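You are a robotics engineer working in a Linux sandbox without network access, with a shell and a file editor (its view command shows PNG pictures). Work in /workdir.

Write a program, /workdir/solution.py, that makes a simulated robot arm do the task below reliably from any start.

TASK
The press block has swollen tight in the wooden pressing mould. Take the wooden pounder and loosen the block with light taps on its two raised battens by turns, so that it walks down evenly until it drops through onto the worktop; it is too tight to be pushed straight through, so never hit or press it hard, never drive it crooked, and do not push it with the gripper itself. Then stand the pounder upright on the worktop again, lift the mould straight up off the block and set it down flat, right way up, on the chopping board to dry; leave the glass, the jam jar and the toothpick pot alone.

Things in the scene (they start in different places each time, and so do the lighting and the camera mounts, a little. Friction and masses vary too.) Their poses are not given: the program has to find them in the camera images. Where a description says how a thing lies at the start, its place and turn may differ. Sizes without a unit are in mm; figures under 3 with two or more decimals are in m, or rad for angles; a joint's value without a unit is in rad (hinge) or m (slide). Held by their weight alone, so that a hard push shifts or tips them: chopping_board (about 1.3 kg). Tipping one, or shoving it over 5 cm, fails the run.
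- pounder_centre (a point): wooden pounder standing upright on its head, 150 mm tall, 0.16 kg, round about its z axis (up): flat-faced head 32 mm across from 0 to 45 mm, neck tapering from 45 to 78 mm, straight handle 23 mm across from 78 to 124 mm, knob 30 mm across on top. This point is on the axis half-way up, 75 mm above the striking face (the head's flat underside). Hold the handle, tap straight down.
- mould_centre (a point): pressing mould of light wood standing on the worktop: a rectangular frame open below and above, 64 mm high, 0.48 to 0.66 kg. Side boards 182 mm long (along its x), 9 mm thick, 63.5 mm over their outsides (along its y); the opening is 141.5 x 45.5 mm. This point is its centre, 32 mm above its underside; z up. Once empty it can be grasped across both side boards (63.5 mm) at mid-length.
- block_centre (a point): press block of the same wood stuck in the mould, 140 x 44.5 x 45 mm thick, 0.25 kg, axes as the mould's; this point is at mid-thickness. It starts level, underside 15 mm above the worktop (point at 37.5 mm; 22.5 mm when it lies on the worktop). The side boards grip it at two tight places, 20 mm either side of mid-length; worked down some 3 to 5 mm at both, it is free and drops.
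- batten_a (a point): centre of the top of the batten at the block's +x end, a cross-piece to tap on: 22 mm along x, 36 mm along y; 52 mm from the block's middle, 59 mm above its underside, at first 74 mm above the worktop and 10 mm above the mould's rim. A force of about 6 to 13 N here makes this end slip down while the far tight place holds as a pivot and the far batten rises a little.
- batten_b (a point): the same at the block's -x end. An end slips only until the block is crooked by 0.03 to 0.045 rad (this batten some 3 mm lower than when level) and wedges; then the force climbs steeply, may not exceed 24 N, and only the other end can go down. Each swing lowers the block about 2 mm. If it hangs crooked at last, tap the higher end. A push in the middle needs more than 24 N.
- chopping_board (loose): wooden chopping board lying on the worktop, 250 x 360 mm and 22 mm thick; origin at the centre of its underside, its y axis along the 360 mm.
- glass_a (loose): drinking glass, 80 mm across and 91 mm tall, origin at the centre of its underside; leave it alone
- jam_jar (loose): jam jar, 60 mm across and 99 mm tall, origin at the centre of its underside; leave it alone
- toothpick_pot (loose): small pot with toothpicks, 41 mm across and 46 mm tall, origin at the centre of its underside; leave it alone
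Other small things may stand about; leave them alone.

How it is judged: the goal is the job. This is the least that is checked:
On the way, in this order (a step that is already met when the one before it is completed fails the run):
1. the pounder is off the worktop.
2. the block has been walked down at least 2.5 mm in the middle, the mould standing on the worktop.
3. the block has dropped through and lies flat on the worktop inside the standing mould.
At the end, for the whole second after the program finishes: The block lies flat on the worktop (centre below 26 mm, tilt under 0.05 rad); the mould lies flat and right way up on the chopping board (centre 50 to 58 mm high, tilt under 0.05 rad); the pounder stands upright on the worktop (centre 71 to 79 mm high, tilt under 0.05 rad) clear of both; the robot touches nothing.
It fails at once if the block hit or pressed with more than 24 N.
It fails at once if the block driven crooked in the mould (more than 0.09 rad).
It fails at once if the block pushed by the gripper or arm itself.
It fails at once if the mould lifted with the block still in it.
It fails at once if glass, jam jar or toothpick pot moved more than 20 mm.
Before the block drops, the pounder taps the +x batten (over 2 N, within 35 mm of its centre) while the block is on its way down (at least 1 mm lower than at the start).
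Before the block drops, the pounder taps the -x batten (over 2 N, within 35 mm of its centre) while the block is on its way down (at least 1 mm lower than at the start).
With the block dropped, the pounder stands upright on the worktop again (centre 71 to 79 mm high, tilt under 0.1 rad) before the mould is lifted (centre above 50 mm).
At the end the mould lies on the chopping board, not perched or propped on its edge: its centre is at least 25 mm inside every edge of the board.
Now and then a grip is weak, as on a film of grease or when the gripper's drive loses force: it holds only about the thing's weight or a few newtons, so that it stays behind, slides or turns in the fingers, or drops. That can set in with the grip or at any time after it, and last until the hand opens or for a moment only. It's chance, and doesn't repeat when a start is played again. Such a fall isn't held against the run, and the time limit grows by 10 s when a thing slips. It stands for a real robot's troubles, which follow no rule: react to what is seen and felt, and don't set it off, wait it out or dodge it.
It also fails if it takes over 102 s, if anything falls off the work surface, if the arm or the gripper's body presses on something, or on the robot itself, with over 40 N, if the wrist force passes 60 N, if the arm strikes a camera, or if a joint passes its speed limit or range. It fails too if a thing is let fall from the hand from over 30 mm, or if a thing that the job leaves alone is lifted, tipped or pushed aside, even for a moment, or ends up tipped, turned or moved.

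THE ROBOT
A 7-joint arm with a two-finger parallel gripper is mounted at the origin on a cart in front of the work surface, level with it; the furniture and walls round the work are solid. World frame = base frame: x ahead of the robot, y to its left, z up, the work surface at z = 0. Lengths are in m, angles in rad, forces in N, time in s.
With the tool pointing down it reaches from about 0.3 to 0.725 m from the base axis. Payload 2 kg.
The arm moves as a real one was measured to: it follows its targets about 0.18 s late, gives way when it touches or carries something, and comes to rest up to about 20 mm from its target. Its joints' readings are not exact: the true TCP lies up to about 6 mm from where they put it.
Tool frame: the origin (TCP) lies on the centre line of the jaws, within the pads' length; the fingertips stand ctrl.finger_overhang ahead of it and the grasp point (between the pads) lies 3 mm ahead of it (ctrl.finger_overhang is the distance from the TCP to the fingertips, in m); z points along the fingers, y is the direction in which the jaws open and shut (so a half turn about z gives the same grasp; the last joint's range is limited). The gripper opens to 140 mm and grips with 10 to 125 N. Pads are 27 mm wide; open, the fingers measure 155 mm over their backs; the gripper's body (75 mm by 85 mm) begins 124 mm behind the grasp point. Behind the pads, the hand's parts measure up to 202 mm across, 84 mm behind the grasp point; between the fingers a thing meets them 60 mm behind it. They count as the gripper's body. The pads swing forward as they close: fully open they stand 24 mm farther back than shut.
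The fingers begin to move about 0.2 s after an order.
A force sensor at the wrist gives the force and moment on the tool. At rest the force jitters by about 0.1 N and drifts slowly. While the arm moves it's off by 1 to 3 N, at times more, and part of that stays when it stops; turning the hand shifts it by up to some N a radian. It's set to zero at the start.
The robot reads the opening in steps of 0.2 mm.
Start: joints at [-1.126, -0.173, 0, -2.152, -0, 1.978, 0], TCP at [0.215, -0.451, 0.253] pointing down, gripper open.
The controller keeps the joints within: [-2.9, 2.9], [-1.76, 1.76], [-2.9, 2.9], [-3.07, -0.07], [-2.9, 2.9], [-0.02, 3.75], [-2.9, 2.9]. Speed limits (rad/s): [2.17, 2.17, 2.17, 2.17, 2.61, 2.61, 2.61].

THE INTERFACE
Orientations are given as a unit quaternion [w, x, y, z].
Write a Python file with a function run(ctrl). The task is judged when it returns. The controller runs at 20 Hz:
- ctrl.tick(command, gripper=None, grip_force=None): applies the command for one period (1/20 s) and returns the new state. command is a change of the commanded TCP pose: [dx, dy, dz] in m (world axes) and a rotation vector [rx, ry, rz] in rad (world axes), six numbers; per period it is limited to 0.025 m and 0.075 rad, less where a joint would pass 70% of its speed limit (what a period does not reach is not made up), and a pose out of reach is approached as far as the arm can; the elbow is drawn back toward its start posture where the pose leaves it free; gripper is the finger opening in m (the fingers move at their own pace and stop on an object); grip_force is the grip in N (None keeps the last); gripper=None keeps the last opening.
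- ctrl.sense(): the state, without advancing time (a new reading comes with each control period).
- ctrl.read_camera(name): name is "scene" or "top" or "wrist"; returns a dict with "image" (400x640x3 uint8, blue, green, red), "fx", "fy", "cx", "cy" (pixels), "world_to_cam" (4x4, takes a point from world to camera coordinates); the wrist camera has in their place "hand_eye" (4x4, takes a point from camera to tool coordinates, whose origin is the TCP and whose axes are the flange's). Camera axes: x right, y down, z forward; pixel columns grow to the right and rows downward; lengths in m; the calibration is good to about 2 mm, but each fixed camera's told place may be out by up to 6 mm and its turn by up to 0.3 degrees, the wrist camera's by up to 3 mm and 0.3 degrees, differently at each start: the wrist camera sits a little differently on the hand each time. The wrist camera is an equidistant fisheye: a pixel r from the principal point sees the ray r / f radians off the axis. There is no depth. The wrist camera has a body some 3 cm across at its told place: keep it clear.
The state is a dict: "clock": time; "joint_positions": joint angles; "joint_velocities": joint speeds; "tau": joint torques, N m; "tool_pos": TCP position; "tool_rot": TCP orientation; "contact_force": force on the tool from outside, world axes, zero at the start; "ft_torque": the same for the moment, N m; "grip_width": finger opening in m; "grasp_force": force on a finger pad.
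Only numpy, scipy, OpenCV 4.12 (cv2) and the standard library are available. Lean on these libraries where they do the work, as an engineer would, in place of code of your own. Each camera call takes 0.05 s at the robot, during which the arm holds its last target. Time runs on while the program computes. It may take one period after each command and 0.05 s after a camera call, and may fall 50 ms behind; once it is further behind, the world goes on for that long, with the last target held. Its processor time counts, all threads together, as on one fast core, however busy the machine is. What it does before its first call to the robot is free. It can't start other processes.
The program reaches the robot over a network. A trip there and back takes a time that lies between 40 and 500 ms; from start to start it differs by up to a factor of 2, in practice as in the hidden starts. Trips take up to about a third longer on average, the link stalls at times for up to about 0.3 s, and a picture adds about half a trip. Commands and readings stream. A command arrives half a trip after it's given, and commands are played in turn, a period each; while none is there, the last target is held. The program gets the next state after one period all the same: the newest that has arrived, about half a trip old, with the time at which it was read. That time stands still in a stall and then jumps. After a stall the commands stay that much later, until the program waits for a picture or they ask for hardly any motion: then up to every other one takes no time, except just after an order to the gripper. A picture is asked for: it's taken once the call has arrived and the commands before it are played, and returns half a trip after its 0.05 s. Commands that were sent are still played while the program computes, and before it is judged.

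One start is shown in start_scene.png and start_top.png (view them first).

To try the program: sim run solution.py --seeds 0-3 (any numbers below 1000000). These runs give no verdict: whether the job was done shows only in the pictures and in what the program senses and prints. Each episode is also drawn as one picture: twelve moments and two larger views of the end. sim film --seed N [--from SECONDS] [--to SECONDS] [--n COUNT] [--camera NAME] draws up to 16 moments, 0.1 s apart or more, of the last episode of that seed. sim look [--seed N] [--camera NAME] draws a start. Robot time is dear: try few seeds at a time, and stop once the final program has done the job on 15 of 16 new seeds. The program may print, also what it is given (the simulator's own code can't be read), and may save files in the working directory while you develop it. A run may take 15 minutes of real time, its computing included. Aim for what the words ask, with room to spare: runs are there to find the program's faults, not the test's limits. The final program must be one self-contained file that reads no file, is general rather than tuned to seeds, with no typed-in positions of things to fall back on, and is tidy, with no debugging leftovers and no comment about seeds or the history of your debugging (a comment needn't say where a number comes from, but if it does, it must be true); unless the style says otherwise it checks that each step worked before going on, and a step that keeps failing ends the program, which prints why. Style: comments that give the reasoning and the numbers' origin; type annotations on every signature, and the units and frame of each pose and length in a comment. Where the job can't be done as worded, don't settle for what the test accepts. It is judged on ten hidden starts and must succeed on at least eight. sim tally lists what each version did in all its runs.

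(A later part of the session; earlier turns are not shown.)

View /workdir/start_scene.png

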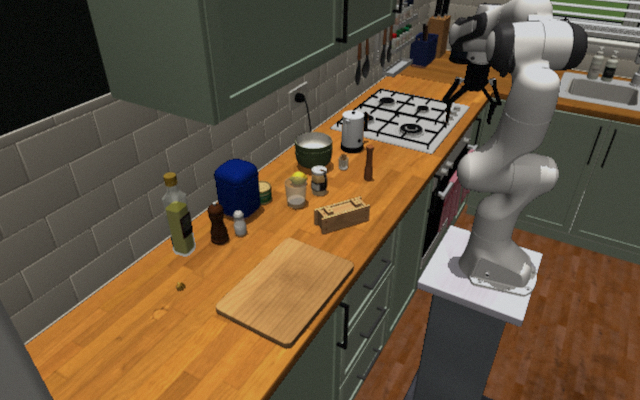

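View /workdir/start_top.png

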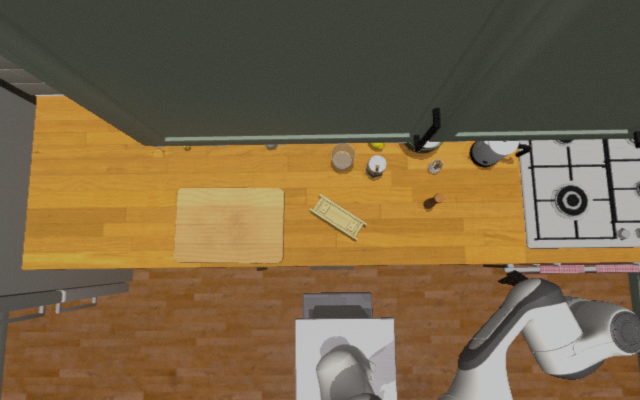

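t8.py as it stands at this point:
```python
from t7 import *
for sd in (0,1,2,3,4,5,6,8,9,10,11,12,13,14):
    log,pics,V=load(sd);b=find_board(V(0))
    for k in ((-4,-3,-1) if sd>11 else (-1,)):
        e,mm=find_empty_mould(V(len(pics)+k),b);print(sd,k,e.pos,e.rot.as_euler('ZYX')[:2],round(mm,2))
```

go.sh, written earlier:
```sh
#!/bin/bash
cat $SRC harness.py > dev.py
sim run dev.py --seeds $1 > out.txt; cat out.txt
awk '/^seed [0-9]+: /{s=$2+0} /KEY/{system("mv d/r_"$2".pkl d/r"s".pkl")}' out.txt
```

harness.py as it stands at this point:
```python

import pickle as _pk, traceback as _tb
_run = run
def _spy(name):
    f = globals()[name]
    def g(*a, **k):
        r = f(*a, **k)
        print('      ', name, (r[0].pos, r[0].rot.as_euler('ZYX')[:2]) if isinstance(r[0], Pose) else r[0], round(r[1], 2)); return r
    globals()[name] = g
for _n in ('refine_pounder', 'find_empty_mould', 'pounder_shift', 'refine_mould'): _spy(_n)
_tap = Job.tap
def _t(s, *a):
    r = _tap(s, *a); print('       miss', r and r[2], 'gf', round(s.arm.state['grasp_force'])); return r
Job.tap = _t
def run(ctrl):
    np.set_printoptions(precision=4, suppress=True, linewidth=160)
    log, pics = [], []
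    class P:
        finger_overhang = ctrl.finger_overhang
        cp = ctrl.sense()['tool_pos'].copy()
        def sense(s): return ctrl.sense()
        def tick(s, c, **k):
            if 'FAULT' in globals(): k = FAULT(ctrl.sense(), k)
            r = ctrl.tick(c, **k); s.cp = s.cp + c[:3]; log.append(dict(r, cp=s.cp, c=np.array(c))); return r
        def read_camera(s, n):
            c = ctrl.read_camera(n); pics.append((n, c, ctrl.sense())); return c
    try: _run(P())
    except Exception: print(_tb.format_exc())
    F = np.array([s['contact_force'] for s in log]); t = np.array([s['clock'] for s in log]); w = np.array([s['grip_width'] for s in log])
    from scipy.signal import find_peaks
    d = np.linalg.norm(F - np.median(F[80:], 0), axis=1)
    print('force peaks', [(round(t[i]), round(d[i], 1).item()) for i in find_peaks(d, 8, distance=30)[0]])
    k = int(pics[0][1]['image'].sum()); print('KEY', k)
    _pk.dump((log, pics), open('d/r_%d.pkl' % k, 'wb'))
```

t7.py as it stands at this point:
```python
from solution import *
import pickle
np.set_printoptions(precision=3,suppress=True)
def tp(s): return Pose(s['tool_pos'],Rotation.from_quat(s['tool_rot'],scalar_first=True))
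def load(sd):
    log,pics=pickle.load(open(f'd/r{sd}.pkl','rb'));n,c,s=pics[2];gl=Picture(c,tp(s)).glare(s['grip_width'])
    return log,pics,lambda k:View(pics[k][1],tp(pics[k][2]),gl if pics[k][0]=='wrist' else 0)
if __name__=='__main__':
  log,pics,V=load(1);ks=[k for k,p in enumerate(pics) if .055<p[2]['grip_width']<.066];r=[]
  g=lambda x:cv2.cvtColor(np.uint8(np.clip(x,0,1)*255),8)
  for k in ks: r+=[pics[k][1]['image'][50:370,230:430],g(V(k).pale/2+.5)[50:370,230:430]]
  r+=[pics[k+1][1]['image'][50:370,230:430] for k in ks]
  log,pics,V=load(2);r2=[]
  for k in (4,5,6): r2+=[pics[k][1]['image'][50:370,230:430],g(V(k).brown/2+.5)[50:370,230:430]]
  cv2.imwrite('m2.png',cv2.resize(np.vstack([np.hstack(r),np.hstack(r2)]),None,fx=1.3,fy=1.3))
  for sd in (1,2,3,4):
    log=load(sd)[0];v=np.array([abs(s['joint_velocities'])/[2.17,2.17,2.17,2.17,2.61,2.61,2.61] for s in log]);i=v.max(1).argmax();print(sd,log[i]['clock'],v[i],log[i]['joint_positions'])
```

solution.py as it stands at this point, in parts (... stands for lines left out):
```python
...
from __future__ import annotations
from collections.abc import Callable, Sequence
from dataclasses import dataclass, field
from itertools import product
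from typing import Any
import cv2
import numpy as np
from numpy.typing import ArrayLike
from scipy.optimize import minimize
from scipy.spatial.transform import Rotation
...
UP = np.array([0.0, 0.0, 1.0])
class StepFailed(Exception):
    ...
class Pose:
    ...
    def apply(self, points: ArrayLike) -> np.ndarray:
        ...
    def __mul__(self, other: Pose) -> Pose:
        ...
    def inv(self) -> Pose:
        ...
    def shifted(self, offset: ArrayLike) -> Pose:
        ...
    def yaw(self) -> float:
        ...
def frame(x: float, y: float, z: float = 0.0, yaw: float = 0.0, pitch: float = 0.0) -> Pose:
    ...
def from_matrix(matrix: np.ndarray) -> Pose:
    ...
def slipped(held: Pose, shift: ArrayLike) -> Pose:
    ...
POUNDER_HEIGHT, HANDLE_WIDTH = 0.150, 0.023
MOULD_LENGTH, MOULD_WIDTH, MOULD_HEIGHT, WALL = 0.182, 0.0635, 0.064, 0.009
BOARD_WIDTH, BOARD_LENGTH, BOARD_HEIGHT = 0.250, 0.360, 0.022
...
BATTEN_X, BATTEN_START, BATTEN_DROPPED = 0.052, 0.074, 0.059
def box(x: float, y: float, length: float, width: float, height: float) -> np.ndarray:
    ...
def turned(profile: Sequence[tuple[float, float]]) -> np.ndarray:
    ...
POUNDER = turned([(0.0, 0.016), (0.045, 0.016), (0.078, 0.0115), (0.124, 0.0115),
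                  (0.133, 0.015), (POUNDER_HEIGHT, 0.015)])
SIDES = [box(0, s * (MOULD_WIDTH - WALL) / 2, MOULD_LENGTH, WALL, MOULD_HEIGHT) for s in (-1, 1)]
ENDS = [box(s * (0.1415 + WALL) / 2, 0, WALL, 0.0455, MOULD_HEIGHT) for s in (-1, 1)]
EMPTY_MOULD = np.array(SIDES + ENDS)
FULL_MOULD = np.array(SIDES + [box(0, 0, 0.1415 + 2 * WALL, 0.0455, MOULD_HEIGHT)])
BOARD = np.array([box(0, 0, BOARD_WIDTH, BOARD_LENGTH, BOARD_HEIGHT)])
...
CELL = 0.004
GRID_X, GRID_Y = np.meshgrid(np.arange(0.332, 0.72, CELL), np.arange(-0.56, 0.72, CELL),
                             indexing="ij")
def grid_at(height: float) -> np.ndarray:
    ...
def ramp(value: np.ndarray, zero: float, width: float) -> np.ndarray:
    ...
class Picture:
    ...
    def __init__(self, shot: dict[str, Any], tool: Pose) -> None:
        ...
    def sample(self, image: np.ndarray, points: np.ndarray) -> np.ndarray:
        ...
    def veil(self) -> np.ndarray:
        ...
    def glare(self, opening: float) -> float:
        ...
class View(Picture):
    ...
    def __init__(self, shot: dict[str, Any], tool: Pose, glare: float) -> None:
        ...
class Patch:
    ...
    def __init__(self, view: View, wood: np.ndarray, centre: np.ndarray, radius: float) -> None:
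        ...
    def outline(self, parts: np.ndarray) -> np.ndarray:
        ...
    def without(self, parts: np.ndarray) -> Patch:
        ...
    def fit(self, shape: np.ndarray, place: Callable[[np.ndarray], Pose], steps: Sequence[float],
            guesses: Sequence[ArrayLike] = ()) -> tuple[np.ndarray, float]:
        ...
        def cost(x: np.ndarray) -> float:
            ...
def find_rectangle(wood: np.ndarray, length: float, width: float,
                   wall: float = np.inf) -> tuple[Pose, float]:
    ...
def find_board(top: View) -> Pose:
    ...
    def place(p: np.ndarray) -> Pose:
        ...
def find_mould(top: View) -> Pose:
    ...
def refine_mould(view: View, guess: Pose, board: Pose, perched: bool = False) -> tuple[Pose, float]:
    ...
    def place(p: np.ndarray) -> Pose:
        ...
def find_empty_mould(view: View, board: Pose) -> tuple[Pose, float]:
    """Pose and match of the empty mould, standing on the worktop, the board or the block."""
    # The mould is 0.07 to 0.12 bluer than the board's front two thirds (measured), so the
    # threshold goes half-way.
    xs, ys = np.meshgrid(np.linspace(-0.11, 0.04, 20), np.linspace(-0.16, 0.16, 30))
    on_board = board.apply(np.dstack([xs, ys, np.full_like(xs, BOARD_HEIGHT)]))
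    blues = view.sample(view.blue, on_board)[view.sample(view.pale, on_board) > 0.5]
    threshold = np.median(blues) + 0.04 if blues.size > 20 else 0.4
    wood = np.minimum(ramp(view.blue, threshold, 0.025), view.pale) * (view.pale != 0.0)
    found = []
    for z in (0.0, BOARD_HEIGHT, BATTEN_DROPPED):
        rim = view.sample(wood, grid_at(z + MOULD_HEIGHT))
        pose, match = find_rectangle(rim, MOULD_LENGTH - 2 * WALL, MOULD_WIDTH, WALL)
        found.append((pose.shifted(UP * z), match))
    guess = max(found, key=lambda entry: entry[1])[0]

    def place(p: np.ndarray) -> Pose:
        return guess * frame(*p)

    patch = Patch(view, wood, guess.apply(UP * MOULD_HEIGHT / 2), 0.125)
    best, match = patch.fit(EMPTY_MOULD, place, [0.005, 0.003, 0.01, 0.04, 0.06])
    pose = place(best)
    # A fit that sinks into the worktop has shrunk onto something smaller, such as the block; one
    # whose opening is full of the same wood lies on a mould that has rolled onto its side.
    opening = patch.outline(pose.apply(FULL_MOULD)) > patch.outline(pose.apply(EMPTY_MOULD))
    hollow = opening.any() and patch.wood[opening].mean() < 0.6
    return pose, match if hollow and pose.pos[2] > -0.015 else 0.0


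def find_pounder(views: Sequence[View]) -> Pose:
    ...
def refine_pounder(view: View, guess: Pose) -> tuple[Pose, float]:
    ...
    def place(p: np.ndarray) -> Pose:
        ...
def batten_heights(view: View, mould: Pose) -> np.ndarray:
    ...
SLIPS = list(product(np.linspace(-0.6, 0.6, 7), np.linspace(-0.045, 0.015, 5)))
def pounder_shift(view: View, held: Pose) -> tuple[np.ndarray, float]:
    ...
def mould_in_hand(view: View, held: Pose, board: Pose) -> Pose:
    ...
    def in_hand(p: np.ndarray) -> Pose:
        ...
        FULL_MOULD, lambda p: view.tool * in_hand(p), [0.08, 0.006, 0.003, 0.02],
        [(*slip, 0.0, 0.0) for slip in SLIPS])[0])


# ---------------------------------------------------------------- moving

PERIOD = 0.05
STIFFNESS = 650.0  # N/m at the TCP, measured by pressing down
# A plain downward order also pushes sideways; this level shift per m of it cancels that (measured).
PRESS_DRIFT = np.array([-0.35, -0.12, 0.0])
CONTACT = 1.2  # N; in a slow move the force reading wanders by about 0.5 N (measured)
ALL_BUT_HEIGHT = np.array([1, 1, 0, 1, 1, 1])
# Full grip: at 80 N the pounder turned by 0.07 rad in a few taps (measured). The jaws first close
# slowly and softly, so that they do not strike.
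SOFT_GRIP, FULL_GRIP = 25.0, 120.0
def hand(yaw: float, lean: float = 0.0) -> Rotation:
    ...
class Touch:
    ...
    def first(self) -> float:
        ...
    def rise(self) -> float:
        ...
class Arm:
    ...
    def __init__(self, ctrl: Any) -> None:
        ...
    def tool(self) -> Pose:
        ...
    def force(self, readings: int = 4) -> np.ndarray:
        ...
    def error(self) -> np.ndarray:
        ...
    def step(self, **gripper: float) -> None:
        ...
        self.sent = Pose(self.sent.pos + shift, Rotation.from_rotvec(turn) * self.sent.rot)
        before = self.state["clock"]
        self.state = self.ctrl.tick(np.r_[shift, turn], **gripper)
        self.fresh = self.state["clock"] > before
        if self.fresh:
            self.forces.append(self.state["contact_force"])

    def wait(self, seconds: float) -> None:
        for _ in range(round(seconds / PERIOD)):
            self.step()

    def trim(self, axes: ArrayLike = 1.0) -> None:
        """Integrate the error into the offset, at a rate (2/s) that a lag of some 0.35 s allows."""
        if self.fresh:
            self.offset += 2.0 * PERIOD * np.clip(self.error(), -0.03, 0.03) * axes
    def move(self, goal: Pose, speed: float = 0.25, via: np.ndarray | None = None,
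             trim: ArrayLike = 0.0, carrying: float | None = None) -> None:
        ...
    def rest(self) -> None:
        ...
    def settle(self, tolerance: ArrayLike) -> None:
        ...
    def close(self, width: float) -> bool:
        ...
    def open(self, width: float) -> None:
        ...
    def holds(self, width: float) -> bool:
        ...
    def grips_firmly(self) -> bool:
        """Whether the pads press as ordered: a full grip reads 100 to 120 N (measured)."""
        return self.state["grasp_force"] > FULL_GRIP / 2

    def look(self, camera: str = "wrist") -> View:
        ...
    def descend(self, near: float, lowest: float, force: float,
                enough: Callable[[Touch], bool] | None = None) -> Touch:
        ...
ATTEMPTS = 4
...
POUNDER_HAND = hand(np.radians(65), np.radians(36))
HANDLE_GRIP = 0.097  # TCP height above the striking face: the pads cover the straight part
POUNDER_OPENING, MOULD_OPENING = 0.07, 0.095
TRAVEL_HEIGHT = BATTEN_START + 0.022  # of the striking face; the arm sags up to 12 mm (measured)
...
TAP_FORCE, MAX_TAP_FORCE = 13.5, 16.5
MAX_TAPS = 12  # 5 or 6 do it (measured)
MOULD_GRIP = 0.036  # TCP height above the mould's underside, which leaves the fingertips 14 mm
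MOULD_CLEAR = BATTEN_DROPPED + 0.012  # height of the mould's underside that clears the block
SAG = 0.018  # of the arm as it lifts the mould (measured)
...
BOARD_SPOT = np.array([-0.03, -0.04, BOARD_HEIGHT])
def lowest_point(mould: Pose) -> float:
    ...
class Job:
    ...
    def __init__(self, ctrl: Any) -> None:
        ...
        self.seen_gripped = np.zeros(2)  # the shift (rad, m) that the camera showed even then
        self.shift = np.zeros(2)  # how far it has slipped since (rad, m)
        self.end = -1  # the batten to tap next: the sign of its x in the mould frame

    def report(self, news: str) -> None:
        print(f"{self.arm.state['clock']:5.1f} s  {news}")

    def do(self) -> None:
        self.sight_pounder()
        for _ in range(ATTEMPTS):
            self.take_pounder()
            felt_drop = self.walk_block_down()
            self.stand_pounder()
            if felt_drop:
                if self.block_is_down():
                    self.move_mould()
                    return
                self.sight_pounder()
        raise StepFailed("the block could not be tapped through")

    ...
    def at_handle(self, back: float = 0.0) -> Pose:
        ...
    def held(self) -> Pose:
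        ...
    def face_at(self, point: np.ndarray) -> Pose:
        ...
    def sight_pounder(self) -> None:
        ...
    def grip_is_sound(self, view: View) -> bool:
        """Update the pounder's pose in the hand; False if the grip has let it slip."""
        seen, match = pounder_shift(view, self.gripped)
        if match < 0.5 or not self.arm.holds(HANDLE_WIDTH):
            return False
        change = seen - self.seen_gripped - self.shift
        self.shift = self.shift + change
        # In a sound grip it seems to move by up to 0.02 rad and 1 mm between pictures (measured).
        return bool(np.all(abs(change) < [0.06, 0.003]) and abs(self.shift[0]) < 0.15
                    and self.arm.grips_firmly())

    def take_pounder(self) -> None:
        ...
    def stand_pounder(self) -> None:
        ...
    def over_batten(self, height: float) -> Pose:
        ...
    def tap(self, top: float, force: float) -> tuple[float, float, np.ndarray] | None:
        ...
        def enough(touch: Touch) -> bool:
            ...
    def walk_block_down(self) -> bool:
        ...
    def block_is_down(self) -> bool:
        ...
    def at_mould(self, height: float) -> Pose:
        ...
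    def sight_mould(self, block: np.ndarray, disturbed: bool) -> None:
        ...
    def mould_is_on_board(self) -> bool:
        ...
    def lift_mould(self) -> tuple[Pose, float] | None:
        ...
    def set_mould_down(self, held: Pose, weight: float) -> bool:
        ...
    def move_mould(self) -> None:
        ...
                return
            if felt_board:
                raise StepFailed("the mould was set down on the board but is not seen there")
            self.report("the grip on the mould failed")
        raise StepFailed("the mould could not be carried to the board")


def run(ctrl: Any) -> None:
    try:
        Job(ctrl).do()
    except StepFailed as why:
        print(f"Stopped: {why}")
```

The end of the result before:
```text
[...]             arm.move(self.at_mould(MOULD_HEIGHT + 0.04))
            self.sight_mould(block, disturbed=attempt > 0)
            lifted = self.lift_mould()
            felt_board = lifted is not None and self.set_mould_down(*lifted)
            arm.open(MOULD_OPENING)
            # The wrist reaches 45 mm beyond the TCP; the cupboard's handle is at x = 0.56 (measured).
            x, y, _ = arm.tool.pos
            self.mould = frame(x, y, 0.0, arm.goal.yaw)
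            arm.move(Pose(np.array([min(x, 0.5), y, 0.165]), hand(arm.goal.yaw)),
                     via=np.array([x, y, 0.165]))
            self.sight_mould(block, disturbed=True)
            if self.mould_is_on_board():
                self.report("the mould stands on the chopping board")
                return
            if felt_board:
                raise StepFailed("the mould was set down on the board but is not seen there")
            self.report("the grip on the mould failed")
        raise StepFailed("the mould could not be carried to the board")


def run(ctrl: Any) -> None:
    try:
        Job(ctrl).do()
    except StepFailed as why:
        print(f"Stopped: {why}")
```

```bash
cd /workdir; cat > t8.py <<'E'
from t7 import *
o=[]
for sd in (0,1,2,3,4,5,6,7,8,9,10,11,13,14,15):
    log,pics,V=load(sd);b=find_board(V(0));v=V(len(pics)-1);e,mm=find_empty_mould(v,b)
    p=Patch(v,v.blue,e.pos,.12);xs,ys=np.meshgrid(np.linspace(-.11,.04,20),np.linspace(-.16,.16,30));P=b.apply(np.dstack([xs,ys,xs*0+.022]))
    o.append(np.median(p.wood[p.outline(e.apply(EMPTY_MOULD))>0])-np.median(v.sample(v.blue,P)[v.sample(v.pale,P)>.5]))
print(np.array(o))
E
python3 t8.py; for l in 113 175 379 823 911; do sed -n ${l}p solution.py; done
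```

```text
[0.096 0.078 0.071 0.095 0.094 0.085 0.092 0.055 0.077 0.077 0.068 0.082
 0.061 0.107 0.139]
# The search grid (m) covers the worktop from its front edge (x = 0.33, measured) to the arm's reach.
    """A picture with wood maps, which say for each pixel how much (-1 to 1) it looks like a wood."""
    """How far (rad, m) the pounder has `slipped` from its pose `held` (tool frame); and the match."""
        self.report(f"the battens are seen at {heights[0] * 1000:.0f} and {heights[1] * 1000:.0f} mm")
            # The wrist reaches 45 mm beyond the TCP; the cupboard's handle is at x = 0.56 (measured).
```

```bash
cd /workdir; python3 - <<'E'
s=open('solution.py').read()
def rep(a,b):
    global s
    assert s.count(a)==1,a
    s=s.replace(a,b)
rep("# The search grid (m) covers the worktop from its front edge (x = 0.33, measured) to the arm's reach.","# The search grid (m) runs from the worktop's front edge (x = 0.33, measured) to the arm's reach.")
rep("A picture with wood maps, which say for each pixel how much (-1 to 1) it looks like a wood.","A picture with wood maps: how much (-1 to 1) each pixel looks like a kind of wood.")
rep("How far (rad, m) the pounder has `slipped` from its pose `held` (tool frame); and the match.","How far (rad, m) the pounder has `slipped` from `held` (tool frame), and the match.")
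rep('f"the battens are seen at {','f"battens seen at {')
rep("            # The wrist reaches 45 mm beyond the TCP; the cupboard's handle is at x = 0.56 (measured).\n","            # Rise for a wide view, keeping the wrist short of the cupboard's handle (x = 0.56,\n            # measured).\n")
rep("is 0.07 to 0.12 bluer","is 0.055 to 0.14 bluer")
rep("so the\n    # threshold goes half-way.","so the\n    # threshold goes a little above the board.")
rep("np.median(blues) + 0.04","np.median(blues) + 0.035")
rep('''a full grip reads 100 to 120 N (measured)."""
        return self.state["grasp_force"] > FULL_GRIP / 2''','''a full grip reads about 100 to 120 N (measured)."""
        return self.state["grasp_force"] > FULL_GRIP * 2 / 3''')
rep("move by up to 0.02 rad and 1 mm between pictures","move by some 0.02 rad and 1 mm between pictures")
rep("STIFFNESS = 650.0  # N/m at the TCP, measured by pressing down","STIFFNESS = 650.0  # N/m at the TCP, roughly as measured by pressing down")
rep("this level shift per m of it cancels that (measured).","this level shift per m of it cancels most of that.")
rep('''    def wait(self, seconds: float) -> None:
''','''    def wait(self, seconds: float) -> None:
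        """Hold the goal for that long."""
''')
rep('''    def do(self) -> None:
''','''    def do(self) -> None:
        """The whole job. A pounder that slips is stood down and gripped afresh."""
''')
rep('''def run(ctrl: Any) -> None:
''','''def run(ctrl: Any) -> None:
    """Do the job, or print why it had to stop."""
''')
open('solution.py','w').write(s)
h=open('harness.py').read()
h=h.replace("    F = np.array","    pics.append(('top', ctrl.read_camera('top'), ctrl.sense())); pics.append(('scene', ctrl.read_camera('scene'), ctrl.sense()))\n    g = np.array([s['grasp_force'] for s in log]); ww = np.array([s['grip_width'] for s in log]); wk = [round(log[i]['clock'], 1) for i in range(1, len(g) - 4) if g[i-1] > 80 >= g[i] and ww[i+3] - ww[i-1] < .008]; print('WEAK', wk)\n    F = np.array",1)
open('harness.py','w').write(h)
E
awk 'length>100{print FNR}' solution.py
SRC=solution.py ./go.sh 100-105 | grep -v -e miss -e refine_ -e pounder_shift -e printed
```

```text
seed 100: ran (66.13 s, 1.16 s of it while the program computed)
  peaks (forces smoothed over 0.04 s; joint_speed as a share of its limit): {'wrist_N': 14.41, 'joint_speed': 0.53}
      9.1 s  the pounder is in the hand
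     15.4 s  tap on batten b: from 74.8 to 71.4 mm, stopped at 13 N
     19.8 s  tap on batten a: from 75.9 to 70.4 mm, stopped at 13 N
     23.9 s  tap on batten b: from 75.2 to 68.1 mm, stopped at 13 N
     27.8 s  tap on batten a: from 74.7 to 66.0 mm, stopped at 8 N
     31.5 s  tap on batten b: from 69.1 to 63.2 mm, stopped at 8 N
     34.9 s  tap on batten a: from 60.2 to 60.0 mm, stopped at 4 N
     43.8 s  the pounder stands on the worktop
     47.4 s  battens seen at 62 and 62 mm
     56.7 s  the mould weighs 4.6 N and hangs 75 mm up
           find_empty_mould (array([0.4645, 0.3943, 0.027 ]), array([1.6312, 0.0461])) 0.89
     64.1 s  the mould stands on the chopping board
    WEAK []
    force peaks [(16, 13.5), (20, 14.5), (24, 15.8), (28, 12.3), (32, 9.0), (42, 10.3)]
    KEY 86829254
seed 101: ran (65.79 s, 1.3 s of it while the program computed)
  peaks (forces smoothed over 0.04 s; joint_speed as a share of its limit): {'wrist_N': 13.38, 'joint_speed': 0.44}
      8.8 s  the pounder is in the hand
     14.9 s  tap on batten b: from 75.1 to 71.8 mm, stopped at 13 N
     20.0 s  tap on batten a: from 74.9 to 71.1 mm, stopped at 9 N
     24.5 s  tap on batten b: from 75.0 to 69.2 mm, stopped at 14 N
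     28.5 s  tap on batten a: from 74.7 to 66.3 mm, stopped at 8 N
     32.6 s  tap on batten b: from 70.8 to 64.2 mm, stopped at 9 N
     36.5 s  tap on batten a: from 60.9 to 60.0 mm, stopped at 6 N
     44.4 s  the pounder stands on the worktop
     47.6 s  battens seen at 58 and 59 mm
     56.5 s  the mould weighs 5.9 N and hangs 71 mm up
           find_empty_mould (array([0.507 , 0.3744, 0.025 ]), array([1.5269, 0.0205])) 0.89
     63.9 s  the mould stands on the chopping board
    WEAK [7.3]
    force peaks [(15, 13.7), (20, 12.2), (25, 14.6), (29, 12.2), (33, 12.2), (37, 9.4), (54, 29.2)]
    KEY 85283540
seed 102: ran (62.68 s, 1.38 s of it while the program computed)
  peaks (forces smoothed over 0.04 s; joint_speed as a share of its limit): {'wrist_N': 14.14, 'joint_speed': 0.5}
      9.1 s  the pounder is in the hand
     14.8 s  tap on batten b: from 74.6 to 71.3 mm, stopped at 13 N
     19.0 s  tap on batten a: from 75.3 to 70.3 mm, stopped at 13 N
     23.7 s  tap on batten b: from 74.5 to 66.3 mm, stopped at 14 N
     27.4 s  tap on batten a: from 71.7 to 65.2 mm, stopped at 7 N
     31.5 s  tap on batten b: from 59.4 to 58.9 mm, stopped at 7 N
     40.0 s  the pounder stands on the worktop
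     43.8 s  battens seen at 60 and 58 mm
     53.1 s  the mould weighs 5.0 N and hangs 60 mm up
           find_empty_mould (array([0.5058, 0.3432, 0.0226]), array([1.4984, 0.0243])) 0.93
     60.6 s  the mould stands on the chopping board
    WEAK [51.9]
    force peaks [(15, 12.8), (19, 13.9), (24, 14.8), (28, 10.0), (32, 9.7), (51, 12.1)]
    KEY 85629666
seed 103: ran (66.63 s, 1.42 s of it while the program computed)
  peaks (forces smoothed over 0.04 s; joint_speed as a share of its limit): {'wrist_N': 12.61, 'joint_speed': 0.45}
      9.5 s  the pounder is in the hand
     15.5 s  tap on batten b: from 75.5 to 72.1 mm, stopped at 12 N
     20.6 s  tap on batten a: from 75.5 to 71.0 mm, stopped at 10 N
     24.8 s  tap on batten b: from 76.1 to 69.4 mm, stopped at 12 N
     28.8 s  tap on batten a: from 75.0 to 66.1 mm, stopped at 8 N
     32.7 s  tap on batten b: from 71.7 to 64.1 mm, stopped at 8 N
     36.6 s  tap on batten a: from 62.1 to 60.3 mm, stopped at 7 N
     45.1 s  the pounder stands on the worktop
     47.7 s  battens seen at 60 and 60 mm
     56.6 s  the mould weighs 4.3 N and hangs 70 mm up
           find_empty_mould (array([0.4581, 0.4597, 0.0222]), array([ 1.483 , -0.0382])) 0.88
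     64.6 s  the mould stands on the chopping board
    WEAK []
    force peaks [(16, 13.4), (21, 12.2), (25, 14.1), (29, 11.0), (33, 9.2), (37, 10.9)]
    KEY 84751105
seed 104: ran (73.47 s, 1.42 s of it while the program computed)
  peaks (forces smoothed over 0.04 s; joint_speed as a share of its limit): {'wrist_N': 15.37, 'joint_speed': 0.63}
     11.0 s  the grip on the pounder failed
     16.8 s  the pounder is in the hand
     23.0 s  tap on batten b: from 74.8 to 71.7 mm, stopped at 13 N
     27.2 s  tap on batten a: from 75.6 to 71.0 mm, stopped at 12 N
     31.4 s  tap on batten b: from 74.1 to 68.4 mm, stopped at 13 N
     35.5 s  tap on batten a: from 75.6 to 66.3 mm, stopped at 9 N
     39.3 s  tap on batten b: from 69.3 to 63.1 mm, stopped at 8 N
     43.1 s  tap on batten a: from 60.8 to 60.2 mm, stopped at 4 N
     51.1 s  the pounder stands on the worktop
     54.6 s  battens seen at 62 and 62 mm
     64.4 s  the mould weighs 6.0 N and hangs 72 mm up
           find_empty_mould (array([0.5035, 0.375 , 0.0244]), array([ 1.4727, -0.0332])) 0.94
     71.5 s  the mould stands on the chopping board
    WEAK [7.3]
    force peaks [(23, 13.7), (27, 14.0), (32, 16.3), (36, 12.2), (40, 11.5)]
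    KEY 87640401
seed 105: ran (69.5 s, 1.09 s of it while the program computed)
  peaks (forces smoothed over 0.04 s; joint_speed as a share of its limit): {'wrist_N': 16.17, 'joint_speed': 0.46}
      9.3 s  the pounder is in the hand
     15.8 s  tap on batten b: from 75.1 to 71.3 mm, stopped at 13 N
     20.1 s  tap on batten a: from 77.3 to 71.2 mm, stopped at 13 N
     24.9 s  tap on batten b: from 75.9 to 68.6 mm, stopped at 12 N
     29.2 s  tap on batten a: from 75.1 to 66.4 mm, stopped at 9 N
     33.1 s  tap on batten b: from 70.3 to 63.2 mm, stopped at 8 N
     36.9 s  tap on batten a: from 61.6 to 60.3 mm, stopped at 6 N
     45.9 s  the pounder stands on the worktop
     49.7 s  battens seen at 58 and 58 mm
     59.7 s  the mould weighs 5.6 N and hangs 73 mm up
           find_empty_mould (array([0.4434, 0.392 , 0.0245]), array([ 1.5563, -0.0148])) 0.85
     67.3 s  the mould stands on the chopping board
    WEAK []
    force peaks [(16, 14.0), (20, 15.5), (25, 17.3), (29, 12.1), (33, 10.9), (37, 9.0), (44, 8.1)]
    KEY 84463432
seed 100 drawn, picture: /workdir/pics/film_56_100.png
seed 101 drawn, picture: /workdir/pics/film_56_101.png
seed 102 drawn, picture: /workdir/pics/film_56_102.png
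seed 103 drawn, picture: /workdir/pics/film_56_103.png
seed 104 drawn, picture: /workdir/pics/film_56_104.png
seed 105 drawn, picture: /workdir/pics/film_56_105.png
6 run
```

```bash
cd /workdir; python3 -c "
import pickle
for sd,t0 in((101,7.3),(104,7.3),(102,51.9),(14,7.4),(7,8.1),(100,7.2)):
  log=pickle.load(open(f'd/r{sd}.pkl','rb'))[0]
  print(sd,' '.join('%.2f:%d/%.1f/%d'%(s['clock'],s['grasp_force'],s['grip_width']*1e3,s['tool_pos'][2]*1e3) for s in [s for s in log if t0-.5<s['clock']<t0+2.2][::2]))
"
cat > ba.py <<'E'
import sys,cv2,pickle,numpy as np
R=[]
for sd in sys.argv[1:]:
    pics=pickle.load(open(f'd/r{sd}.pkl','rb'))[1];a,b=pics[0][1]['image'],pics[-2][1]['image'];c,d=pics[1][1]['image'],pics[-1][1]['image']
    T=lambda x:cv2.resize(x[135:265,270:480],None,fx=2,fy=2);S=lambda x:cv2.resize(x[130:345,190:400],(254,260))
    R.append(np.hstack([T(a),T(b),T(np.clip(cv2.absdiff(a,b)*3.,0,255).astype(np.uint8)),S(d)]));cv2.putText(R[-1],sd,(5,250),0,.8,(255,255,255))
cv2.imwrite('m.png',np.vstack(R))
E
python3 ba.py 100 101 102 103 104 105
```

View /workdir/m.png

```text
101 6.81:0/47.6/95 6.91:0/32.2/95 7.01:0/26.0/95 7.12:57/20.9/95 7.22:112/19.3/96 7.32:111/19.1/96 7.42:5/23.0/95 7.52:3/23.0/95 7.91:3/23.0/95 8.00:3/23.0/95 8.11:3/23.0/96 8.21:109/19.7/98 8.32:109/19.7/105 8.41:109/19.7/113 8.50:109/19.7/120 8.61:109/19.7/124 8.84:109/19.7/125 8.84:109/19.7/125 9.18:109/19.7/125 9.26:109/19.7/125 9.38:109/19.7/125 9.48:109/19.7/127
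104 6.82:0/30.1/95 6.92:2/23.8/95 7.03:109/19.1/95 7.12:117/18.7/95 7.16:117/18.7/95 7.33:55/20.5/95 7.84:54/20.5/95 7.93:54/20.5/95 8.03:54/20.5/95 8.12:54/20.5/96 8.22:54/20.5/98 8.33:54/20.5/104 8.43:54/20.5/113 8.53:54/20.5/120 8.63:54/20.5/125 9.05:54/20.5/125 9.15:54/20.5/125 9.25:54/20.5/125 9.35:54/20.5/125 9.46:54/20.5/125
102 51.43:87/62.1/32 51.55:87/62.1/32 51.65:86/62.1/32 51.73:86/62.1/32 51.85:79/62.1/36 51.95:124/61.1/42 52.05:124/61.1/52 52.14:124/61.1/62 52.24:124/61.1/73 52.34:124/61.1/83 52.45:124/61.1/92 52.54:124/61.1/98 52.64:124/61.1/103 52.74:124/61.1/105 53.39:124/61.1/105 53.48:124/61.1/105 53.59:124/61.1/105 53.69:124/61.1/106 53.78:124/61.1/108 53.88:124/61.1/111 53.99:124/61.1/114 54.09:124/61.1/115
14 6.92:0/47.6/96 7.01:0/32.2/96 7.12:0/26.0/96 7.21:36/21.5/96 7.32:116/18.9/97 7.41:108/18.7/97 7.53:6/23.2/96 8.01:5/23.2/97 8.11:5/23.2/97 8.20:5/23.2/97 8.29:4/23.2/97 8.38:3/23.2/99 8.50:110/19.1/106 8.60:110/19.1/114 8.70:110/19.1/122 8.81:110/19.1/126 9.22:110/19.1/127 9.33:110/19.1/127 9.40:110/19.1/127 9.40:110/19.1/127
7 7.61:0/28.1/95 7.71:13/22.6/95 7.83:115/19.1/95 7.91:117/19.1/95 8.03:26/21.9/95 8.56:21/22.1/95 8.66:21/22.1/95 8.76:21/22.1/95 8.86:21/22.1/95 8.96:99/19.3/97 9.06:117/18.9/103 9.16:117/18.9/111 9.25:117/18.9/118 9.36:117/18.9/122 9.82:117/18.9/123 9.92:117/18.9/123 10.03:117/18.9/123 10.11:117/18.9/123 10.22:117/18.9/123
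100 6.72:0/69.9/95 6.81:0/69.9/95 6.91:0/69.9/96 7.01:0/49.8/96 7.09:0/32.8/96 7.20:0/26.4/96 7.31:37/21.5/96 7.42:115/18.9/97 7.51:115/18.9/97 7.61:115/18.9/97 7.71:115/18.9/97 8.12:115/18.9/97 8.22:115/18.9/97 8.31:115/18.9/97 8.41:115/18.9/98 8.53:115/18.9/105 8.62:115/18.9/115 8.72:115/18.9/122 8.81:115/18.9/127 9.18:115/18.9/128 9.27:115/18.9/128 9.37:115/18.9/128
```

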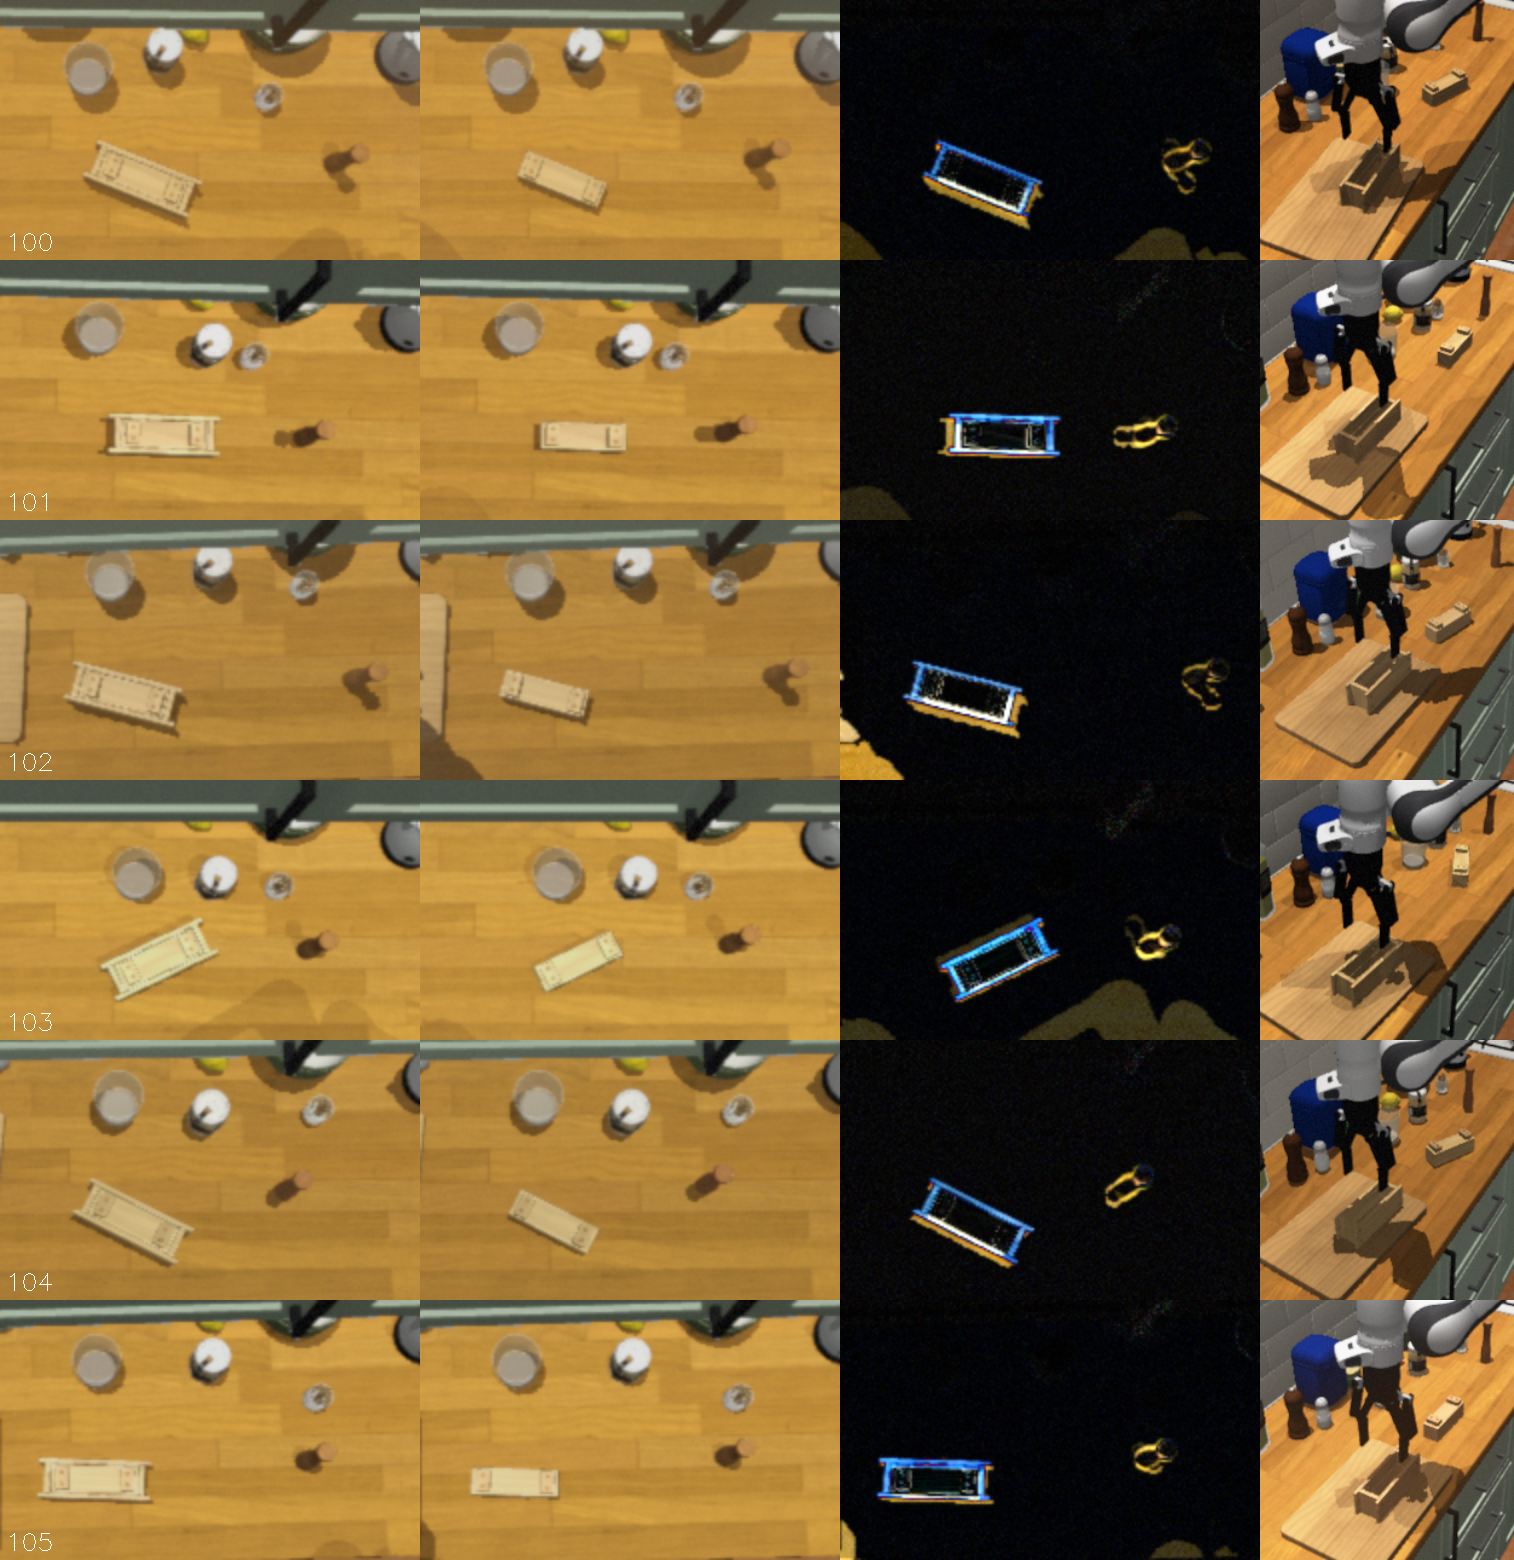

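```bash
cd /workdir; sim run solution.py --seeds 106-115 > out2.txt; grep -v -e printed out2.txt | sed -E 's/tap on batten //; s/peaks \(.*\): //' 
```

```text
seed 106: ran (59.28 s, 1.88 s of it while the program computed)
  {'wrist_N': 6.59, 'joint_speed': 0.44}
      9.0 s  the pounder is in the hand
     11.0 s  the pounder has slipped in the hand
     18.1 s  the pounder stands on the worktop
     21.8 s  the pounder is in the hand
     23.7 s  the pounder has slipped in the hand
     30.8 s  the pounder stands on the worktop
     34.8 s  the pounder is in the hand
     36.9 s  the pounder has slipped in the hand
     45.2 s  the pounder stands on the worktop
     48.9 s  the pounder is in the hand
     50.8 s  the pounder has slipped in the hand
     57.9 s  the pounder stands on the worktop
    Stopped: the block could not be tapped through
seed 107: ran (64.29 s, 1.32 s of it while the program computed)
  {'wrist_N': 14.51, 'joint_speed': 0.43}
      9.4 s  the pounder is in the hand
     13.8 s  b: from 74.6 to 71.2 mm, stopped at 12 N
     19.0 s  a: from 74.8 to 70.9 mm, stopped at 11 N
     23.9 s  b: from 74.7 to 68.1 mm, stopped at 13 N
     27.9 s  a: from 74.1 to 65.9 mm, stopped at 9 N
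     32.0 s  b: from 70.0 to 63.1 mm, stopped at 8 N
     35.9 s  a: from 60.0 to 59.6 mm, stopped at 3 N
     44.0 s  the pounder stands on the worktop
     45.7 s  battens seen at 61 and 59 mm
     54.7 s  the mould weighs 5.0 N and hangs 72 mm up
     62.8 s  the mould stands on the chopping board
seed 108: ran (62.03 s, 1.23 s of it while the program computed)
  {'wrist_N': 14.67, 'joint_speed': 0.55}
      9.3 s  the pounder is in the hand
     15.8 s  b: from 75.3 to 71.4 mm, stopped at 14 N
     19.9 s  a: from 76.3 to 71.0 mm, stopped at 13 N
     24.6 s  b: from 74.9 to 67.2 mm, stopped at 14 N
     28.3 s  a: from 72.5 to 65.7 mm, stopped at 8 N
     32.0 s  b: from 61.3 to 59.7 mm, stopped at 7 N
     40.8 s  the pounder stands on the worktop
     44.6 s  battens seen at 61 and 60 mm
     53.2 s  the mould weighs 4.9 N and hangs 71 mm up
     60.6 s  the mould stands on the chopping board
seed 109: ran (69.29 s, 1.32 s of it while the program computed)
  {'wrist_N': 17.57, 'joint_speed': 0.43}
      9.3 s  the pounder is in the hand
     15.9 s  b: from 74.6 to 71.1 mm, stopped at 14 N
     19.9 s  a: from 76.3 to 71.4 mm, stopped at 12 N
     24.0 s  b: from 75.1 to 72.6 mm, stopped at 8 N
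     28.2 s  a: from 74.6 to 69.4 mm, stopped at 15 N
     33.0 s  b: from 73.7 to 65.6 mm, stopped at 15 N
     37.8 s  a: from 70.4 to 59.7 mm, stopped at 16 N
     47.9 s  the pounder stands on the worktop
     51.6 s  battens seen at 60 and 60 mm
     60.5 s  the mould weighs 5.8 N and hangs 73 mm up
     67.8 s  the mould stands on the chopping board
seed 110: ran (67.12 s, 1.15 s of it while the program computed)
  {'wrist_N': 14.85, 'joint_speed': 0.44}
      9.4 s  the pounder is in the hand
     15.7 s  b: from 74.9 to 71.6 mm, stopped at 13 N
     21.2 s  a: from 76.0 to 70.8 mm, stopped at 13 N
     25.8 s  b: from 74.7 to 68.3 mm, stopped at 13 N
     29.8 s  a: from 75.1 to 66.5 mm, stopped at 9 N
     33.9 s  b: from 69.5 to 63.4 mm, stopped at 9 N
     37.7 s  a: from 60.3 to 60.2 mm, stopped at 3 N
     46.0 s  the pounder stands on the worktop
     49.5 s  battens seen at 61 and 61 mm
     58.8 s  the mould weighs 6.2 N and hangs 72 mm up
     65.6 s  the mould stands on the chopping board
seed 111: ran (69.03 s, 1.19 s of it while the program computed)
  {'wrist_N': 14.96, 'joint_speed': 0.46}
      9.4 s  the pounder is in the hand
     15.9 s  b: from 74.4 to 71.3 mm, stopped at 12 N
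     21.3 s  a: from 75.7 to 71.0 mm, stopped at 11 N
     25.9 s  b: from 75.3 to 68.4 mm, stopped at 12 N
     30.2 s  a: from 75.1 to 66.3 mm, stopped at 8 N
     34.4 s  b: from 70.3 to 63.3 mm, stopped at 8 N
     38.2 s  a: from 61.1 to 59.9 mm, stopped at 4 N
     47.1 s  the pounder stands on the worktop
     50.9 s  battens seen at 62 and 61 mm
     60.6 s  the mould weighs 5.3 N and hangs 72 mm up
     67.6 s  the mould stands on the chopping board
seed 112: ran (67.66 s, 1.23 s of it while the program computed)
  {'wrist_N': 15.38, 'joint_speed': 0.64}
      9.5 s  the pounder is in the hand
     15.9 s  b: from 75.6 to 71.1 mm, stopped at 13 N
     20.4 s  a: from 76.2 to 71.3 mm, stopped at 12 N
     24.9 s  b: from 74.8 to 68.5 mm, stopped at 13 N
     28.9 s  a: from 74.5 to 66.8 mm, stopped at 8 N
     33.3 s  b: from 70.5 to 63.3 mm, stopped at 9 N
     37.4 s  a: from 61.5 to 60.1 mm, stopped at 10 N
     46.1 s  the pounder stands on the worktop
     49.6 s  battens seen at 61 and 60 mm
     59.1 s  the mould weighs 5.5 N and hangs 69 mm up
     66.2 s  the mould stands on the chopping board
seed 113: ran (63.99 s, 1.17 s of it while the program computed)
  {'wrist_N': 14.35, 'joint_speed': 0.44}
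      9.6 s  the pounder is in the hand
     16.0 s  b: from 75.3 to 71.6 mm, stopped at 12 N
     20.5 s  a: from 76.9 to 70.2 mm, stopped at 13 N
     25.1 s  b: from 75.5 to 68.4 mm, stopped at 12 N
     29.3 s  a: from 71.2 to 65.1 mm, stopped at 9 N
     34.0 s  b: from 69.5 to 59.2 mm, stopped at 13 N
     42.1 s  the pounder stands on the worktop
     45.7 s  battens seen at 59 and 58 mm
     55.4 s  the mould weighs 6.2 N and hangs 70 mm up
     62.5 s  the mould stands on the chopping board
seed 114: ran (62.48 s, 1.19 s of it while the program computed)
  {'wrist_N': 14.27, 'joint_speed': 0.5}
      8.8 s  the pounder is in the hand
     14.9 s  b: from 75.4 to 72.0 mm, stopped at 12 N
     20.0 s  a: from 75.8 to 71.0 mm, stopped at 9 N
     24.5 s  b: from 75.2 to 68.7 mm, stopped at 14 N
     28.9 s  a: from 75.6 to 66.2 mm, stopped at 10 N
     33.6 s  b: from 68.7 to 59.6 mm, stopped at 7 N
     41.4 s  the pounder stands on the worktop
     45.0 s  battens seen at 59 and 58 mm
     53.2 s  the mould weighs 5.8 N and hangs 65 mm up
     61.0 s  the mould stands on the chopping board
seed 115: ran (69.35 s, 1.22 s of it while the program computed)
  {'wrist_N': 13.04, 'joint_speed': 0.44}
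     11.2 s  the grip on the pounder failed
     16.8 s  the pounder is in the hand
     23.0 s  b: from 75.2 to 72.4 mm, stopped at 11 N
     27.6 s  a: from 77.8 to 70.8 mm, stopped at 13 N
     32.4 s  b: from 76.0 to 66.7 mm, stopped at 14 N
     36.2 s  a: from 71.1 to 64.6 mm, stopped at 7 N
     40.4 s  b: from 67.7 to 59.8 mm, stopped at 10 N
     48.0 s  the pounder stands on the worktop
     51.4 s  battens seen at 60 and 58 mm
     60.9 s  the mould weighs 6.1 N and hangs 68 mm up
     67.9 s  the mould stands on the chopping board
seed 106 drawn, picture: /workdir/pics/film_66_106.png
seed 107 drawn, picture: /workdir/pics/film_66_107.png
seed 108 drawn, picture: /workdir/pics/film_66_108.png
seed 109 drawn, picture: /workdir/pics/film_66_109.png
seed 110 drawn, picture: /workdir/pics/film_66_110.png
seed 111 drawn, picture: /workdir/pics/film_66_111.png
seed 112 drawn, picture: /workdir/pics/film_66_112.png
seed 113 drawn, picture: /workdir/pics/film_66_113.png
seed 114 drawn, picture: /workdir/pics/film_66_114.png
seed 115 drawn, picture: /workdir/pics/film_66_115.png
10 run
```

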